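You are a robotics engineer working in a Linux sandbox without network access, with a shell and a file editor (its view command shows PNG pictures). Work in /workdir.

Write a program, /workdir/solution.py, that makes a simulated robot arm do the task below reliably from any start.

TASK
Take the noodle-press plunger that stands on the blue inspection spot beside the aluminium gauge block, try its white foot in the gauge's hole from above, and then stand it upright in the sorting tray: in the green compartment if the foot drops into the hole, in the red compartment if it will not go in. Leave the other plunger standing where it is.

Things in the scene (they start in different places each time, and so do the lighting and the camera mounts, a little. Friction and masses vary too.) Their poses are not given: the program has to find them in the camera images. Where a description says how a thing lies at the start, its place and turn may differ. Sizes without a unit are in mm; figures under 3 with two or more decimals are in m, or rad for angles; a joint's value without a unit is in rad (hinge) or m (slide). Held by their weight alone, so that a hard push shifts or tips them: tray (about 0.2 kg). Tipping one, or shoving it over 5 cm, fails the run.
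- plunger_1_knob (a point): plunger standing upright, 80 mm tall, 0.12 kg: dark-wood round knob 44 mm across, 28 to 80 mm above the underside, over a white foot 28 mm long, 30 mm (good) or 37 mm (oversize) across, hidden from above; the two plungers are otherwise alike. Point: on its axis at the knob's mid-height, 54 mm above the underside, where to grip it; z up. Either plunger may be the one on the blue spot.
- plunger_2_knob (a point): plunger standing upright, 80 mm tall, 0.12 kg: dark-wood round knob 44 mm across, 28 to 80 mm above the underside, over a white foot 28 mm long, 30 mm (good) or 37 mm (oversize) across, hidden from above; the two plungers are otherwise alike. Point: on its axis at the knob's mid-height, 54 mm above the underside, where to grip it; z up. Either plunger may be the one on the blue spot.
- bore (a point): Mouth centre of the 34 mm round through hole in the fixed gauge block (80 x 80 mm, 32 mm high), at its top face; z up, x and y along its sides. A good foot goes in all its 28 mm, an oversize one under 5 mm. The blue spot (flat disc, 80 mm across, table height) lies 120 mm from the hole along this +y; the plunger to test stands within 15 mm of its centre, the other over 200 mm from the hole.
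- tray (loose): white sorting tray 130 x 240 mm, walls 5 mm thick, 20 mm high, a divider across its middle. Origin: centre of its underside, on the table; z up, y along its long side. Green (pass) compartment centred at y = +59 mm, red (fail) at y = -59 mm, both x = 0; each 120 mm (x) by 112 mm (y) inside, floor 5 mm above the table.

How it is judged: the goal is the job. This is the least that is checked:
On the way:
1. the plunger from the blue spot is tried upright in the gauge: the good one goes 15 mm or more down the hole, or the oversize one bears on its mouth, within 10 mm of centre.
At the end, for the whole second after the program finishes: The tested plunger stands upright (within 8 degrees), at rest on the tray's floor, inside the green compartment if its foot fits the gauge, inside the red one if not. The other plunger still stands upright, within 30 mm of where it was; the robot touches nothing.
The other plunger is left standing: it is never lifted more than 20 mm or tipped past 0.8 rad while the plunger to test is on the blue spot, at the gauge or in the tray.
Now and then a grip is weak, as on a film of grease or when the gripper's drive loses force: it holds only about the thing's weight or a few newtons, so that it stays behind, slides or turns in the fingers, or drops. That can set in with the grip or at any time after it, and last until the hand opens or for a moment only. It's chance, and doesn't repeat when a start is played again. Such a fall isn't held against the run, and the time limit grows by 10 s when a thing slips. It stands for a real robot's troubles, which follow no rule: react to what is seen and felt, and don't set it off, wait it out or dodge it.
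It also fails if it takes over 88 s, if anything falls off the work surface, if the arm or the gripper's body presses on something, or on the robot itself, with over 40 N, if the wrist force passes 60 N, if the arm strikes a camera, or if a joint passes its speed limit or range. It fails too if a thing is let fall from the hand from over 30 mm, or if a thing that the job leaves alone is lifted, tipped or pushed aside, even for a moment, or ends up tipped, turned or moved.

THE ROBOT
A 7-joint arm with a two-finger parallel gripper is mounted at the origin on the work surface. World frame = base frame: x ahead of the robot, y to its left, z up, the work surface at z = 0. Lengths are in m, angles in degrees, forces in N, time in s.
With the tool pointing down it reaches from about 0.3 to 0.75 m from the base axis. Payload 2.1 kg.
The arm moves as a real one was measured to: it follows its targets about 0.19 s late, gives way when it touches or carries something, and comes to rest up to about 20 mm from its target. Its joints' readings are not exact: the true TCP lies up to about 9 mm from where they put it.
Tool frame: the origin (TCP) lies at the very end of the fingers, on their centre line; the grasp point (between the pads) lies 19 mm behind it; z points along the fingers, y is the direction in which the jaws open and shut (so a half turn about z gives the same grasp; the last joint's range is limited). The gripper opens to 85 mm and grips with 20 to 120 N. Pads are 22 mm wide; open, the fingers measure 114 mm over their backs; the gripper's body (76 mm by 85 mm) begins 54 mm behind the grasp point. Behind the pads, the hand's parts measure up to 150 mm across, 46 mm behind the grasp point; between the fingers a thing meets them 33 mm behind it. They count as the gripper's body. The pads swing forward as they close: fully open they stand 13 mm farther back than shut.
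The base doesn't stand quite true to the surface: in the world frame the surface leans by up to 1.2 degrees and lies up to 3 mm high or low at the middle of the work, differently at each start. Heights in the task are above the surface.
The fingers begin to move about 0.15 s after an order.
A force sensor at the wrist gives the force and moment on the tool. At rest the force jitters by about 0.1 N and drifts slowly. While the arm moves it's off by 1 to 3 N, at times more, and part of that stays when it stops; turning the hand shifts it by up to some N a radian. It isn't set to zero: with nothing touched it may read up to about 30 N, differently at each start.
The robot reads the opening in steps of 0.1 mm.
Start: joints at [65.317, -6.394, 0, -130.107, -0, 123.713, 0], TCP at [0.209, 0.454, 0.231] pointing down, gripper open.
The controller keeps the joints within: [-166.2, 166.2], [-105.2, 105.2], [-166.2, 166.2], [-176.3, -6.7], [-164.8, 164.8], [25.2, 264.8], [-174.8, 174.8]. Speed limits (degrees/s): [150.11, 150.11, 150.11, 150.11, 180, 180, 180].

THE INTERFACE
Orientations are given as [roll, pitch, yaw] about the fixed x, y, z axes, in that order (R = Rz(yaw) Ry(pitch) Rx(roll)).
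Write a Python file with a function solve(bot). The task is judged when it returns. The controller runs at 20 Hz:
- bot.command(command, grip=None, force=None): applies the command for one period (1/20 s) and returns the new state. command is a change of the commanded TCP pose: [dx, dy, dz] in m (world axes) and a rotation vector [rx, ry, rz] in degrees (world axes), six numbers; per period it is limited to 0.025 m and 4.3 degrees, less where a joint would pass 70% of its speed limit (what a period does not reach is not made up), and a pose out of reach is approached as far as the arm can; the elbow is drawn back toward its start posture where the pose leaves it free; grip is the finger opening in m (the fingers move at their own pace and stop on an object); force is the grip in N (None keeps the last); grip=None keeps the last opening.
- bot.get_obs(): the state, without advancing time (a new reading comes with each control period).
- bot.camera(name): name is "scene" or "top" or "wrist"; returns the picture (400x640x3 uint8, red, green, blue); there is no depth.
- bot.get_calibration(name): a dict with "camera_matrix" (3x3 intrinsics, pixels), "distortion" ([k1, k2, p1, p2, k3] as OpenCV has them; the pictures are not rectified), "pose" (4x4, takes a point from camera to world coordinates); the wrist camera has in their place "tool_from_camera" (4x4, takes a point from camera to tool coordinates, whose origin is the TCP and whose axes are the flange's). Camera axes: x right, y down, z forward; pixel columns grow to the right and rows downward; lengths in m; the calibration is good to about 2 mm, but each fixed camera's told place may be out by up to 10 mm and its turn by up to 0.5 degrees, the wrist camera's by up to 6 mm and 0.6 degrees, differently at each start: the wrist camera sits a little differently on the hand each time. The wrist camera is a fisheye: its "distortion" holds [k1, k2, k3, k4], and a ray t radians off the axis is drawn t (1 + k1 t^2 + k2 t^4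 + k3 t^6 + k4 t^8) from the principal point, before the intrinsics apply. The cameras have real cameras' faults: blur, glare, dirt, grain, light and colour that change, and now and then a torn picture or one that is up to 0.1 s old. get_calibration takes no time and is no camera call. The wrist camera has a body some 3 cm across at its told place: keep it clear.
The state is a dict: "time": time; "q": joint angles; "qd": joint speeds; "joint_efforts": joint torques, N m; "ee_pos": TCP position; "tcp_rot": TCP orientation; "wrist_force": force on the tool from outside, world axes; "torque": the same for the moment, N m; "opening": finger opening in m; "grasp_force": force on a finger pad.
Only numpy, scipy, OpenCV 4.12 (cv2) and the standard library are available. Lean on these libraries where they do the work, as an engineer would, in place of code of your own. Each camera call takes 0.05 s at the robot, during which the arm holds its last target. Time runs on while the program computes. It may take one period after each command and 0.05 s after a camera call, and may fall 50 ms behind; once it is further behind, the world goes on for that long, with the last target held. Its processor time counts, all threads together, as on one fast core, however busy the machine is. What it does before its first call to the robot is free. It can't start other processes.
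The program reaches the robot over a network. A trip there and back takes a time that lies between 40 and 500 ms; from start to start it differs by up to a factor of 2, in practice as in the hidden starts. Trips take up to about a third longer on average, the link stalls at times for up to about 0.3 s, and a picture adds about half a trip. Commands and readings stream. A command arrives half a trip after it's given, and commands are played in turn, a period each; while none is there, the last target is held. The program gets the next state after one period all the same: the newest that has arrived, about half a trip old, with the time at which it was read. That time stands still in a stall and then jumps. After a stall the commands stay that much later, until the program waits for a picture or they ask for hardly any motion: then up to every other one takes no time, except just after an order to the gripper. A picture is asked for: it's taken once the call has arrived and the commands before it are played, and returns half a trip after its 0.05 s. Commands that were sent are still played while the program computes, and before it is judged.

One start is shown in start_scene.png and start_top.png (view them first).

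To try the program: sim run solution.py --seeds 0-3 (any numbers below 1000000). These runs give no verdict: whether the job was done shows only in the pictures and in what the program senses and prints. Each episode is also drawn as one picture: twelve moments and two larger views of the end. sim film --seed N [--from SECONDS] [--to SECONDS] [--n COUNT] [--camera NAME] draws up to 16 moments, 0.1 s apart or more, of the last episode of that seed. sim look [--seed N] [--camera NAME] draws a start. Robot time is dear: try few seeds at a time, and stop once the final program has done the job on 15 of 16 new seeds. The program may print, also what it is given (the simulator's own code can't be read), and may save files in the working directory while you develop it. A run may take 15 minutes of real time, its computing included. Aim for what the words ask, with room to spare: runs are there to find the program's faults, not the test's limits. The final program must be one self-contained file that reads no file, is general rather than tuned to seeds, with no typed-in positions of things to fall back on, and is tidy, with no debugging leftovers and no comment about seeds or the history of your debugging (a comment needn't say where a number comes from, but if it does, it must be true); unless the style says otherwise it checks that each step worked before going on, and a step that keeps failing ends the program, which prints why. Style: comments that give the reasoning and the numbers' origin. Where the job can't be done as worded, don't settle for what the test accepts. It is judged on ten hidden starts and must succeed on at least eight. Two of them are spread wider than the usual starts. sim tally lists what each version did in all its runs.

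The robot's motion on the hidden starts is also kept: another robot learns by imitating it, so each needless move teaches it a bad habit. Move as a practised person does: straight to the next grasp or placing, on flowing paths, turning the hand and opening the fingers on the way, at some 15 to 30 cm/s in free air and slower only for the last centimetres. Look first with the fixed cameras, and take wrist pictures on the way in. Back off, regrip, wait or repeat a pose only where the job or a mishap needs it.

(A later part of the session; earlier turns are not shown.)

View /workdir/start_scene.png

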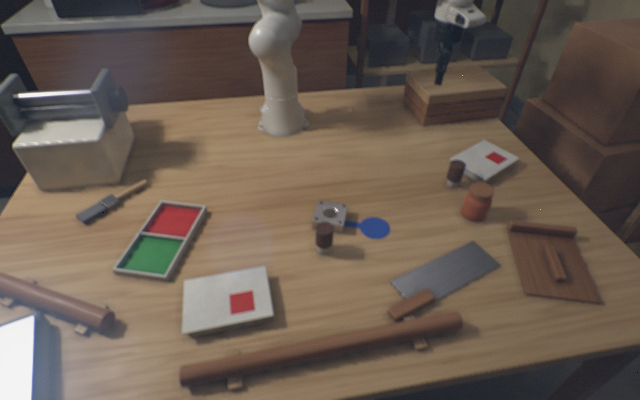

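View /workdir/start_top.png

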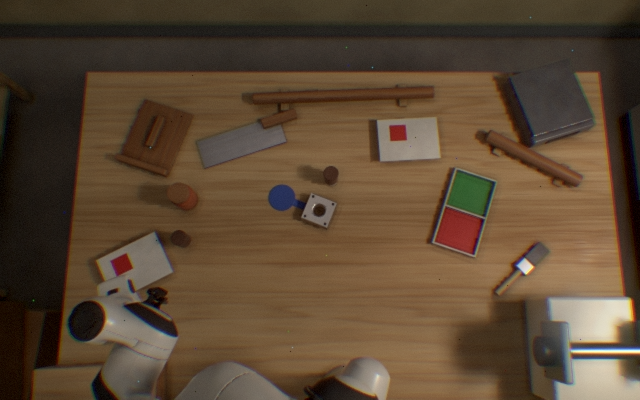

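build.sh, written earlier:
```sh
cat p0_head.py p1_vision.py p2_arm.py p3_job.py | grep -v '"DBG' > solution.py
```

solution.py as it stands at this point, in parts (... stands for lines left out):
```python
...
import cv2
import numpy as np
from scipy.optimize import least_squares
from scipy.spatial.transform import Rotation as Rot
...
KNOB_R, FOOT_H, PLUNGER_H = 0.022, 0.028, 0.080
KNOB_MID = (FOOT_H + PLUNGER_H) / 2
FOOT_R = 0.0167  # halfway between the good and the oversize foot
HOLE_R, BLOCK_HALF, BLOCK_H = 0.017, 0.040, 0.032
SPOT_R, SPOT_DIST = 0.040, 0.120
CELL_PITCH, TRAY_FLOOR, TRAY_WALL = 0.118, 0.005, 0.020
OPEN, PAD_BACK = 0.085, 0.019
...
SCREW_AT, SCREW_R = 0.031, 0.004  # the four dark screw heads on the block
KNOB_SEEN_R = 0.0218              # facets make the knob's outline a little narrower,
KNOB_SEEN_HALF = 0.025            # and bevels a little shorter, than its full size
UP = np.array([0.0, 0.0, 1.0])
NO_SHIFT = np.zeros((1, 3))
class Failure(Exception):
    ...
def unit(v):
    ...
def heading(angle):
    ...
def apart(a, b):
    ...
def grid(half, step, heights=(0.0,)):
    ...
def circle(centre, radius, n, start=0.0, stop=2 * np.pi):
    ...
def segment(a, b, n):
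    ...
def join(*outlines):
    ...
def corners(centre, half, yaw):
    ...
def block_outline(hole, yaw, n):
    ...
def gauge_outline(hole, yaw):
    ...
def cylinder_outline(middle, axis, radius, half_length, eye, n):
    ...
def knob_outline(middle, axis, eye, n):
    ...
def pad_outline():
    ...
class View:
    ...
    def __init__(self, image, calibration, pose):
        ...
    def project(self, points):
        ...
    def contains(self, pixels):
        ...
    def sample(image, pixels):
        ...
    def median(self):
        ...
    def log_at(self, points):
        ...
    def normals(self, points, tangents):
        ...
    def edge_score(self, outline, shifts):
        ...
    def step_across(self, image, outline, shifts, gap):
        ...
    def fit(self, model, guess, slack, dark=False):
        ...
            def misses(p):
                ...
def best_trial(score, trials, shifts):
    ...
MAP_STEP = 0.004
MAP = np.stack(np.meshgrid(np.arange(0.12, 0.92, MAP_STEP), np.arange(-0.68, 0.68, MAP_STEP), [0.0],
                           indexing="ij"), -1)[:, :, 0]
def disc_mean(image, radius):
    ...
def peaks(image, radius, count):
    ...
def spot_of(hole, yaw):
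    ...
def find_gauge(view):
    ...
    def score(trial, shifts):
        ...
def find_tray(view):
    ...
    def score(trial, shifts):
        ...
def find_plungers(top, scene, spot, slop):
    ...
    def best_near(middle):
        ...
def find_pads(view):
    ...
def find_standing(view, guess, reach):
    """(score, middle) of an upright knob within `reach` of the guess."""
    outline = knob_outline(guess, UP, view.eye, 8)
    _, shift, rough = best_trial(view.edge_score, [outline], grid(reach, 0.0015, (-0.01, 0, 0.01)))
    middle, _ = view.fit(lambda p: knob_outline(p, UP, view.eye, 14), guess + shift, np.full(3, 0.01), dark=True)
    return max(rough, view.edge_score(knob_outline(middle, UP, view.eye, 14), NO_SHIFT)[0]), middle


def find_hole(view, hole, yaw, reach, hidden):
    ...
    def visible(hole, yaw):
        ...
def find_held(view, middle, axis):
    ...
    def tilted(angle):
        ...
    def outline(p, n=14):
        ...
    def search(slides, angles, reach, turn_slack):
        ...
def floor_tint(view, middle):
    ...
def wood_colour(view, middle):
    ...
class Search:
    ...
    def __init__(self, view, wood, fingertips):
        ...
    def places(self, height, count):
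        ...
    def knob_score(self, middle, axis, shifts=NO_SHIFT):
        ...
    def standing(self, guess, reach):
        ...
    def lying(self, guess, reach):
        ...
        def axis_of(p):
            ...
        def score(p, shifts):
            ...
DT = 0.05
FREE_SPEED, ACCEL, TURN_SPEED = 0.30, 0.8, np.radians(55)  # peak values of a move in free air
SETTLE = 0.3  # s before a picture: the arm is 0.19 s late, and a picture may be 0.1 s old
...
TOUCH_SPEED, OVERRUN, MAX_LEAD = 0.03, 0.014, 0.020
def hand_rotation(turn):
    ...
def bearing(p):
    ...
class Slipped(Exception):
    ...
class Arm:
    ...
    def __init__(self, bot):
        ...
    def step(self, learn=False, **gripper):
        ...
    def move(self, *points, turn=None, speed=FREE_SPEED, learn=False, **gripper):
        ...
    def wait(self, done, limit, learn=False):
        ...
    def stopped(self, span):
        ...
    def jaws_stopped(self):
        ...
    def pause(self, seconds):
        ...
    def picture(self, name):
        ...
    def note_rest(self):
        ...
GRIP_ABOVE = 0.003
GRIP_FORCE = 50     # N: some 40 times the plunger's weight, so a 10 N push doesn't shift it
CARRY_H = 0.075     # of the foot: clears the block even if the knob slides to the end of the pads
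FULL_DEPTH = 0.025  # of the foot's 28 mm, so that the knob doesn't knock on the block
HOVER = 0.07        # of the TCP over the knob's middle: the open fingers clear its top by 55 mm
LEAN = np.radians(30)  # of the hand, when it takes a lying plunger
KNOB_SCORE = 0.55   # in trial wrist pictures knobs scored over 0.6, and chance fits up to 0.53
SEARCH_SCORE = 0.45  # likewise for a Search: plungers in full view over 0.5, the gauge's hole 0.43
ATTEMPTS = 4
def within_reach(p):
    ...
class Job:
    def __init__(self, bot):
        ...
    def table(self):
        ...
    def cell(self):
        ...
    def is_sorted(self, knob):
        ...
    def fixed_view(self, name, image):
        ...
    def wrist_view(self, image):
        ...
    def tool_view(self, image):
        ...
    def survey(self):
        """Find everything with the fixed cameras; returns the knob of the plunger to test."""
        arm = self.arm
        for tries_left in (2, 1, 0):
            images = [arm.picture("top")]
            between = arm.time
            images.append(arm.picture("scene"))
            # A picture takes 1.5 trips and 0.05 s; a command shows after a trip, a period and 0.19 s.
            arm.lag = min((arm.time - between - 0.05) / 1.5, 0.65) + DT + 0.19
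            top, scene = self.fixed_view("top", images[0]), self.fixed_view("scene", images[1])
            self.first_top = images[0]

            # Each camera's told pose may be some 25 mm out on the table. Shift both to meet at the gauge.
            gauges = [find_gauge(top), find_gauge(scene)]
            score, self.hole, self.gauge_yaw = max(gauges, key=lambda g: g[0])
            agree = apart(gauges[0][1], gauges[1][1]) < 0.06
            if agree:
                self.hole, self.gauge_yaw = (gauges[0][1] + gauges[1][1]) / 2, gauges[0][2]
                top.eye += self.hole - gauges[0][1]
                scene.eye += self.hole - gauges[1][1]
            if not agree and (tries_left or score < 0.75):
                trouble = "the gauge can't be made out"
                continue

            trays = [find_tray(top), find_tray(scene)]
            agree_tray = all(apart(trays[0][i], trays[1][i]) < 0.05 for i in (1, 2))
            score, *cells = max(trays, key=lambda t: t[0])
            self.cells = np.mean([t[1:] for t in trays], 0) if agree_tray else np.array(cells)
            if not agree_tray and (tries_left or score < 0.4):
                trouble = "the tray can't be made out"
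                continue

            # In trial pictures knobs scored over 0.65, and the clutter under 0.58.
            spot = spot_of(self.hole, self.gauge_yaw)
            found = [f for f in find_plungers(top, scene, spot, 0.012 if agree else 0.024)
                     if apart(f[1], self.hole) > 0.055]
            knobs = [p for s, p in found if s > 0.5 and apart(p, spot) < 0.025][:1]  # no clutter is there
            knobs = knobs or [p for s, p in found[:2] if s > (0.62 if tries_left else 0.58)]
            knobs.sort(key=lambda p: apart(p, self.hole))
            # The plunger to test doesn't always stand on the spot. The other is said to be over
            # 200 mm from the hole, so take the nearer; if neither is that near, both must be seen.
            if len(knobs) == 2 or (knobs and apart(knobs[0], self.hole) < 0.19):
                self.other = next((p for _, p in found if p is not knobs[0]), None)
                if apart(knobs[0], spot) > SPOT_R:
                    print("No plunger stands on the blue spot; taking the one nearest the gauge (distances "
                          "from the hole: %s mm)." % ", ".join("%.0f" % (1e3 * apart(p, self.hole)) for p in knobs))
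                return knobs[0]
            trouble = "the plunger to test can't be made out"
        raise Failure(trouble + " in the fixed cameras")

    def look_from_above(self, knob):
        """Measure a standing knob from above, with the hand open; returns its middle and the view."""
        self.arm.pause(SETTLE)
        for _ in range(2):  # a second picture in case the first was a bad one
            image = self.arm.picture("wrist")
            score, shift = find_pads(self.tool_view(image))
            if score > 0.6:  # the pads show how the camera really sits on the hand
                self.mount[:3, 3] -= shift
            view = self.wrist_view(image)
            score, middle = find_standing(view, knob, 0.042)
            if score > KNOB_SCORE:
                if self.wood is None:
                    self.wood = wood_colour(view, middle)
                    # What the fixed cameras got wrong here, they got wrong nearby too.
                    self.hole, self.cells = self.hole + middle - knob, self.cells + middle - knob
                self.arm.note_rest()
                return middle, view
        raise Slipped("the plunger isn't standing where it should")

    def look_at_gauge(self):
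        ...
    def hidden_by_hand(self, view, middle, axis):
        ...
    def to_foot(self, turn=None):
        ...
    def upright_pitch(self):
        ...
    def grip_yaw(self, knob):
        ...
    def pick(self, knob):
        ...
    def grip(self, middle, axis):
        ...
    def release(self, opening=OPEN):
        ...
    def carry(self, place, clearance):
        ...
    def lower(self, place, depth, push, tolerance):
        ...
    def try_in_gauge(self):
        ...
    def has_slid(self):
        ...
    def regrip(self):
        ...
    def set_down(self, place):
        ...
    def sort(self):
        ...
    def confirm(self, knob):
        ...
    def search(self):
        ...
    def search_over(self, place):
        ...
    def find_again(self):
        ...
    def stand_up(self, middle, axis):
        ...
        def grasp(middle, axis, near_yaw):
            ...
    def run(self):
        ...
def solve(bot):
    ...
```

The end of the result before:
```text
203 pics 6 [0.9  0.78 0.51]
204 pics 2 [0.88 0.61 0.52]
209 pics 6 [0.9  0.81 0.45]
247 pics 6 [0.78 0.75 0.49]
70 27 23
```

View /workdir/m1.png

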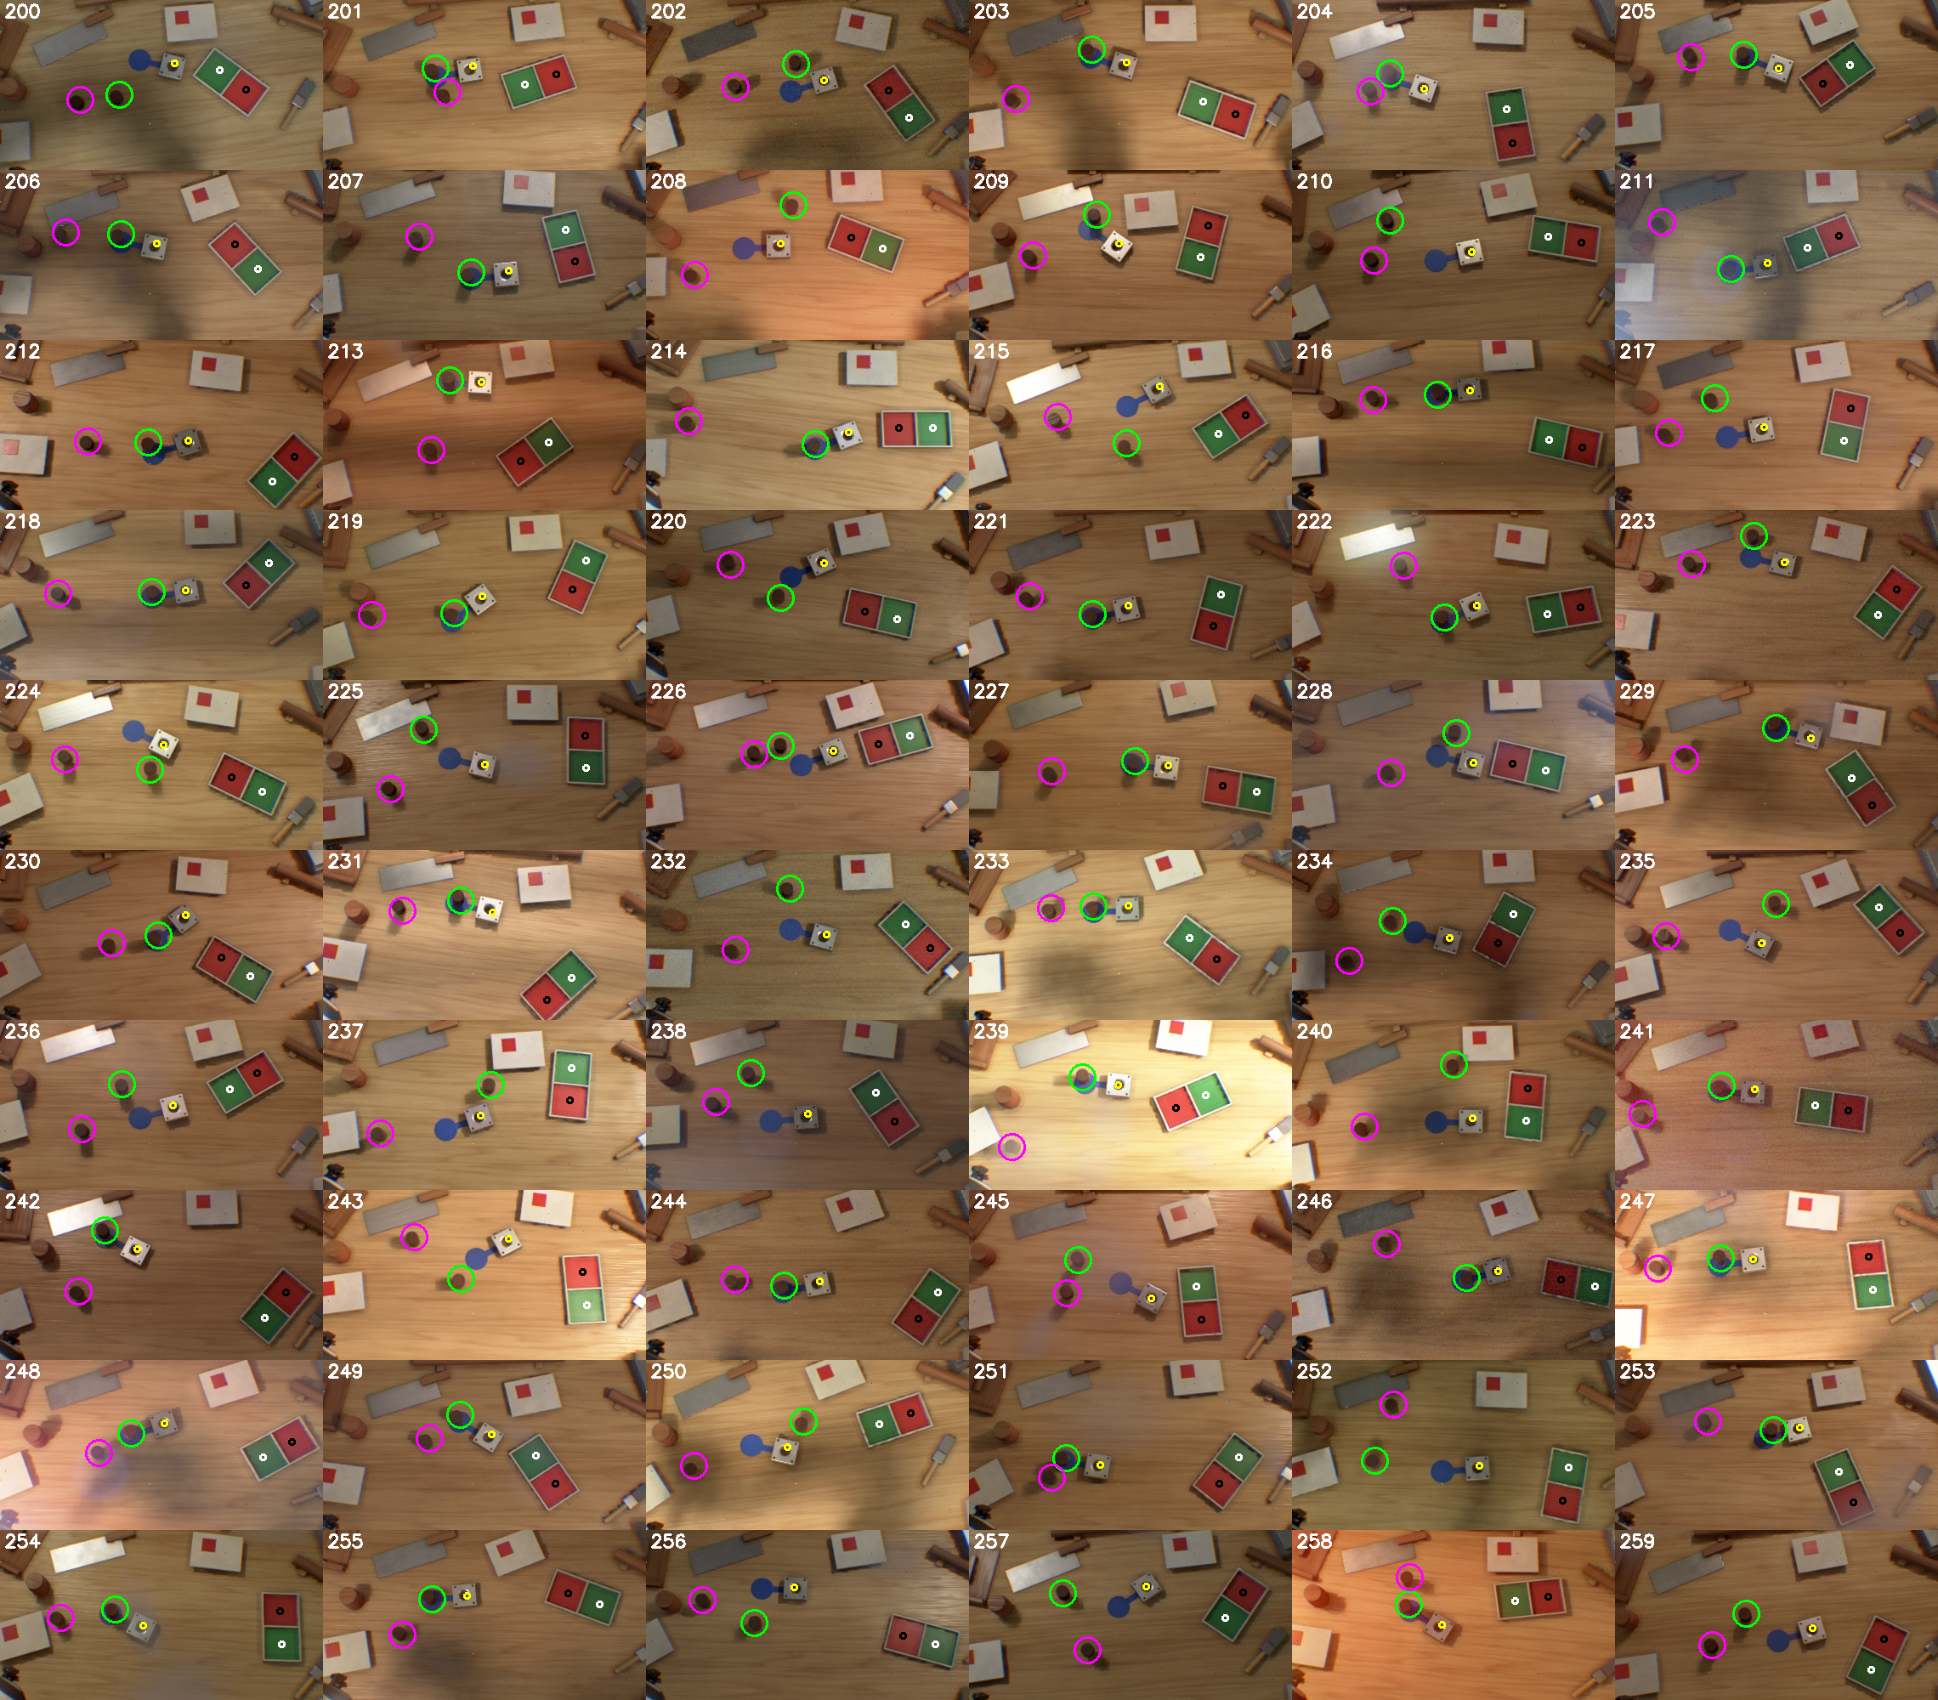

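```bash
cd /workdir; python3 - <<'E'
import pickle
from solution import *
C=pickle.load(open('data/lookcalb2.pkl','rb'));T=[]
for s in (201,203,209,247,204,251):
    ims=[cv2.imread(f'looks/{c}_{s}.png')[...,::-1].copy() for c in('top','scene')]
    V=[View(i,C[c,s],C[c,s]['pose']) for i,c in zip(ims,('top','scene'))]
    G=[find_gauge(v) for v in V]; d=apart(G[0][1],G[1][1])
    if d<.06: V[1].eye+=G[0][1]-G[1][1]
    R=[find_tray(v) for v in V]; sp=spot_of(*G[0][1:])
    print(s,'g %.2f %.2f %.0f'%(G[0][0],G[1][0],1e3*d),'t %.2f %.2f %.0f %.0f'%(R[0][0],R[1][0],1e3*apart(R[0][1],R[1][1]),1e3*apart(R[0][2],R[1][2])),['%.2f hole %.0f spot %.0f'%(a,1e3*apart(p,G[0][1]),1e3*apart(p,sp)) for a,p in find_plungers(*V,sp,.012)[:2]])
    T.append(np.hstack([cv2.resize(ims[0][130:250,200:400],None,fx=2.5,fy=2.5),cv2.resize(ims[1][160:280,260:460],None,fx=2.5,fy=2.5)]))
cv2.imwrite('m1.png',np.hstack([np.vstack(T[:3]),np.vstack(T[3:])])[...,::-1])
E
```

View /workdir/m1.png

```text
201 g 0.92 0.89 40 t 1.11 0.58 11 12 ['0.90 hole 134 spot 89', '0.80 hole 129 spot 10']
203 g 0.92 0.83 28 t 1.09 0.04 11 5 ['0.90 hole 394 spot 307', '0.78 hole 128 spot 8']
209 g 0.99 0.41 24 t 1.09 0.26 5 166 ['0.89 hole 296 spot 223', '0.81 hole 125 spot 40']
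247 g 0.93 0.44 524 t 1.03 0.50 16 16 ['0.67 hole 113 spot 21', '0.66 hole 328 spot 208']
204 g 0.87 0.82 4 t 1.22 0.57 8 8 ['0.89 hole 184 spot 87', '0.61 hole 126 spot 9']
251 g 0.94 0.91 21 t 0.97 0.46 14 10 ['0.73 hole 168 spot 82', '0.73 hole 117 spot 4']
```

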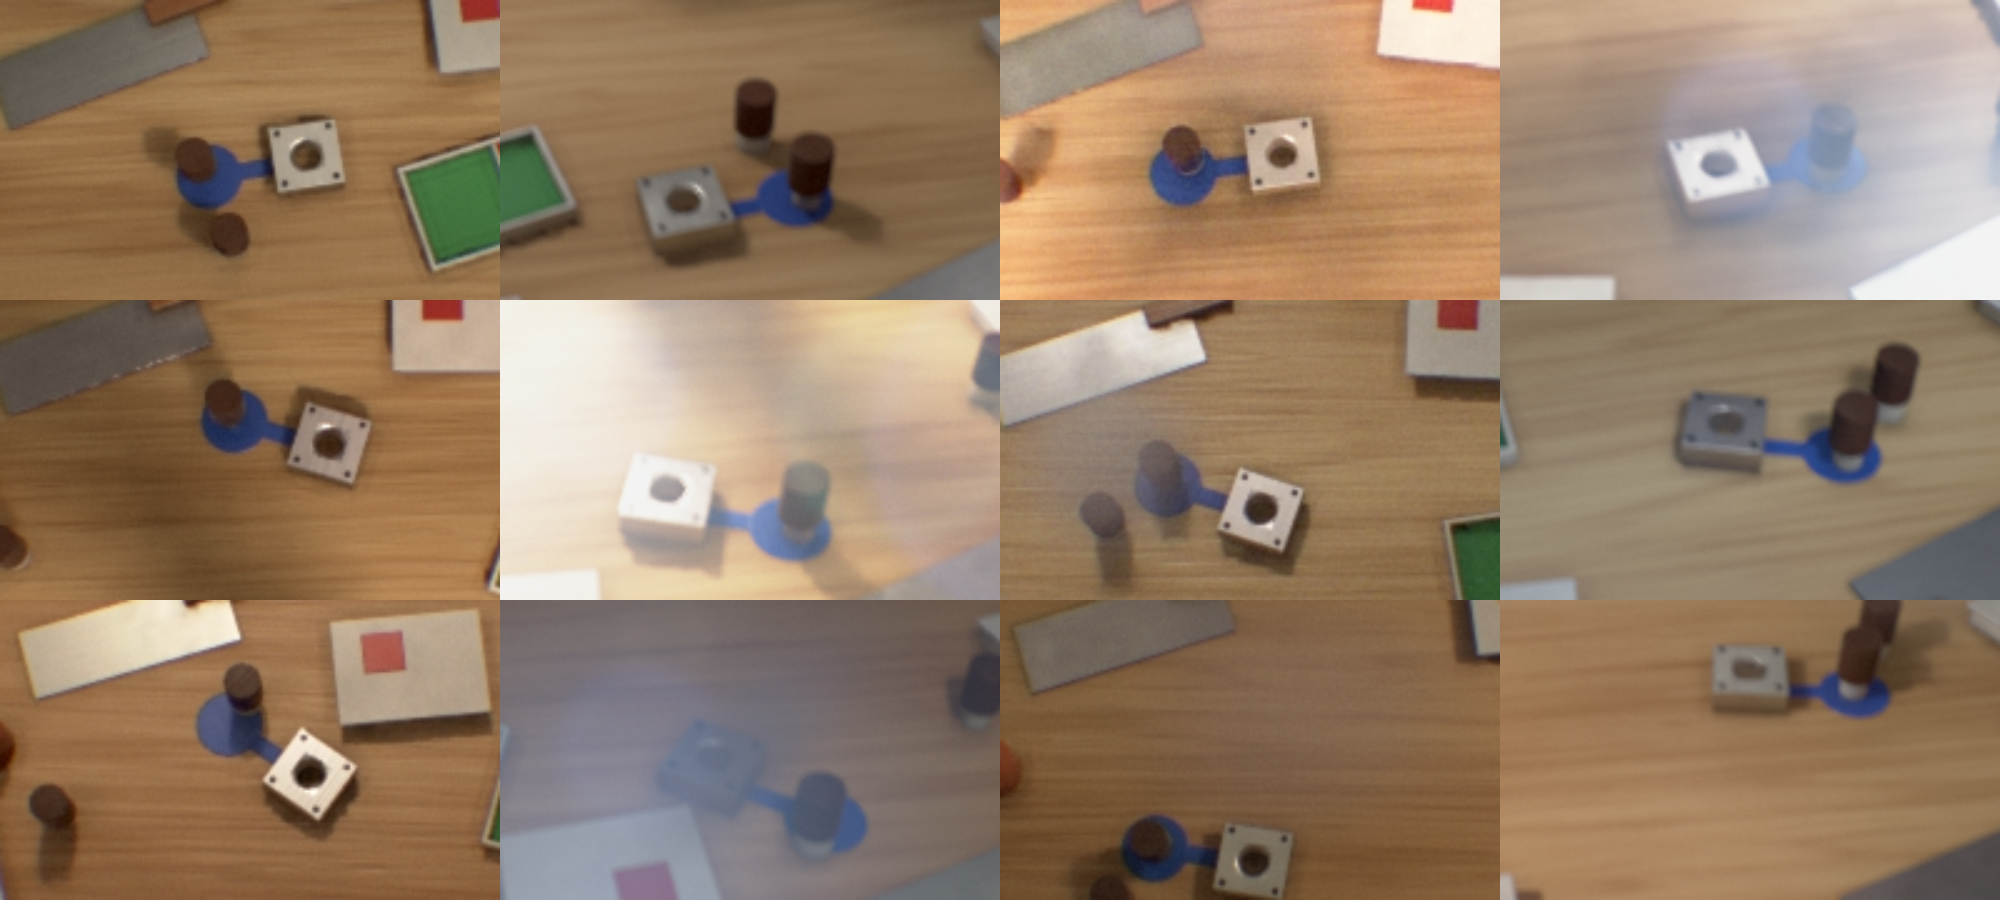

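```bash
cd /workdir; python3 - <<'E'
def rep(a,b):
    global s
    assert a in s,a
    s=s.replace(a,b)
s=open('p1_vision.py').read()
rep('''    _, shift, rough = best_trial(view.edge_score, [outline], grid(reach, 0.0015, (-0.01, 0, 0.01)))
''','''    shifts = grid(reach, 0.0015, (-0.01, 0, 0.01))
    _, shift, rough = best_trial(view.edge_score, [outline], shifts[apart(shifts, 0) < reach])
''')
open('p1_vision.py','w').write(s)
s=open('p3_job.py').read()
rep("agree = apart(gauges[0][1], gauges[1][1]) < 0.06\n","agree = apart(gauges[0][1], gauges[1][1]) < 0.06 and min(g[0] for g in gauges) > 0.5\n")
rep("if not agree and (tries_left or score < 0.75):","elif score < (0.8 if tries_left else 0.7):  # glare may blind one camera; then the other must be sure")
rep("if not agree_tray and (tries_left or score < 0.4):","if not agree_tray and score < (0.6 if tries_left else 0.4):")
rep("apart(p, spot) < 0.025][:1]  # no clutter is there","apart(p, spot) < SPOT_R][:1]  # no clutter is there")
rep("# In trial pictures knobs scored over 0.65, and the clutter under 0.58.","# In trial pictures knobs scored over 0.6, and the clutter under 0.58.")
rep("(0.62 if tries_left else 0.58)","(0.6 if tries_left else 0.58)")
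rep('''            # The plunger to test doesn't always stand on the spot. The other is said to be over
            # 200 mm from the hole, so take the nearer; if neither is that near, both must be seen.
''','''            # The spot may be empty. The plunger to leave is said to be over 200 mm from the hole, so then
            # take the nearer one; and unless that is within those 200 mm, both must be seen to compare them.
''')
rep("score, middle = find_standing(view, knob, 0.042)","score, middle = find_standing(view, knob, 0.042)  # covers the fixed cameras' error, but not a neighbour")
open('p3_job.py','w').write(s)
E
sh build.sh; awk 'length>120{print FILENAME": "FNR}' solution.py; OMP_NUM_THREADS=1 python3 tsurvey.py; sim run solution.py --seeds 300-307
```

```text
204 pics 2 [0.88 0.61 0.52]
70 27 23
seed 300: ran (18.99 s, 0.79 s of it while the program computed)
  peaks (forces smoothed over 0.04 s; joint_speed as a share of its limit): {'wrist_N': 15.34, 'joint_speed': 0.27}
  printed:
    No plunger stands on the blue spot; taking the one nearest the gauge (distances from the hole: 154, 352 mm).
    The foot doesn't fit; the plunger stands in the red compartment.
seed 301: ran (20.09 s, 0.76 s of it while the program computed)
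  peaks (forces smoothed over 0.04 s; joint_speed as a share of its limit): {'wrist_N': 11.32, 'joint_speed': 0.15}
  printed:
    No plunger stands on the blue spot; taking the one nearest the gauge (distances from the hole: 220, 355 mm).
    The foot doesn't fit; the plunger stands in the red compartment.
seed 302: ran (19.1 s, 0.9 s of it while the program computed)
  peaks (forces smoothed over 0.04 s; joint_speed as a share of its limit): {'wrist_N': 9.42, 'joint_speed': 0.19}
  printed:
    The foot fits; the plunger stands in the green compartment.
seed 303: ran (19.67 s, 1.06 s of it while the program computed)
  peaks (forces smoothed over 0.04 s; joint_speed as a share of its limit): {'wrist_N': 9.78, 'joint_speed': 0.16}
  printed:
    The foot fits; the plunger stands in the green compartment.
seed 304: ran (20.08 s, 0.78 s of it while the program computed)
  peaks (forces smoothed over 0.04 s; joint_speed as a share of its limit): {'wrist_N': 11.71, 'joint_speed': 0.18}
  printed:
    The foot fits; the plunger stands in the green compartment.
seed 305: ran (20.2 s, 1.19 s of it while the program computed)
  peaks (forces smoothed over 0.04 s; joint_speed as a share of its limit): {'wrist_N': 10.68, 'joint_speed': 0.19}
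  printed:
    No plunger stands on the blue spot; taking the one nearest the gauge (distances from the hole: 128, 266 mm).
    The foot doesn't fit; the plunger stands in the red compartment.
seed 306: ran (21.15 s, 0.91 s of it while the program computed)
  peaks (forces smoothed over 0.04 s; joint_speed as a share of its limit): {'wrist_N': 9.25, 'joint_speed': 0.17}
  printed:
    The foot fits; the plunger stands in the green compartment.
seed 307: ran (23.72 s, 1.05 s of it while the program computed)
  peaks (forces smoothed over 0.04 s; joint_speed as a share of its limit): {'wrist_N': 8.37, 'joint_speed': 0.16}
  printed:
    The foot fits; the plunger stands in the green compartment.
seed 300 drawn, picture: /workdir/pics/film_48_300.png
seed 301 drawn, picture: /workdir/pics/film_48_301.png
seed 302 drawn, picture: /workdir/pics/film_48_302.png
seed 303 drawn, picture: /workdir/pics/film_48_303.png
seed 304 drawn, picture: /workdir/pics/film_48_304.png
seed 305 drawn, picture: /workdir/pics/film_48_305.png
seed 306 drawn, picture: /workdir/pics/film_48_306.png
seed 307 drawn, picture: /workdir/pics/film_48_307.png
8 run
```

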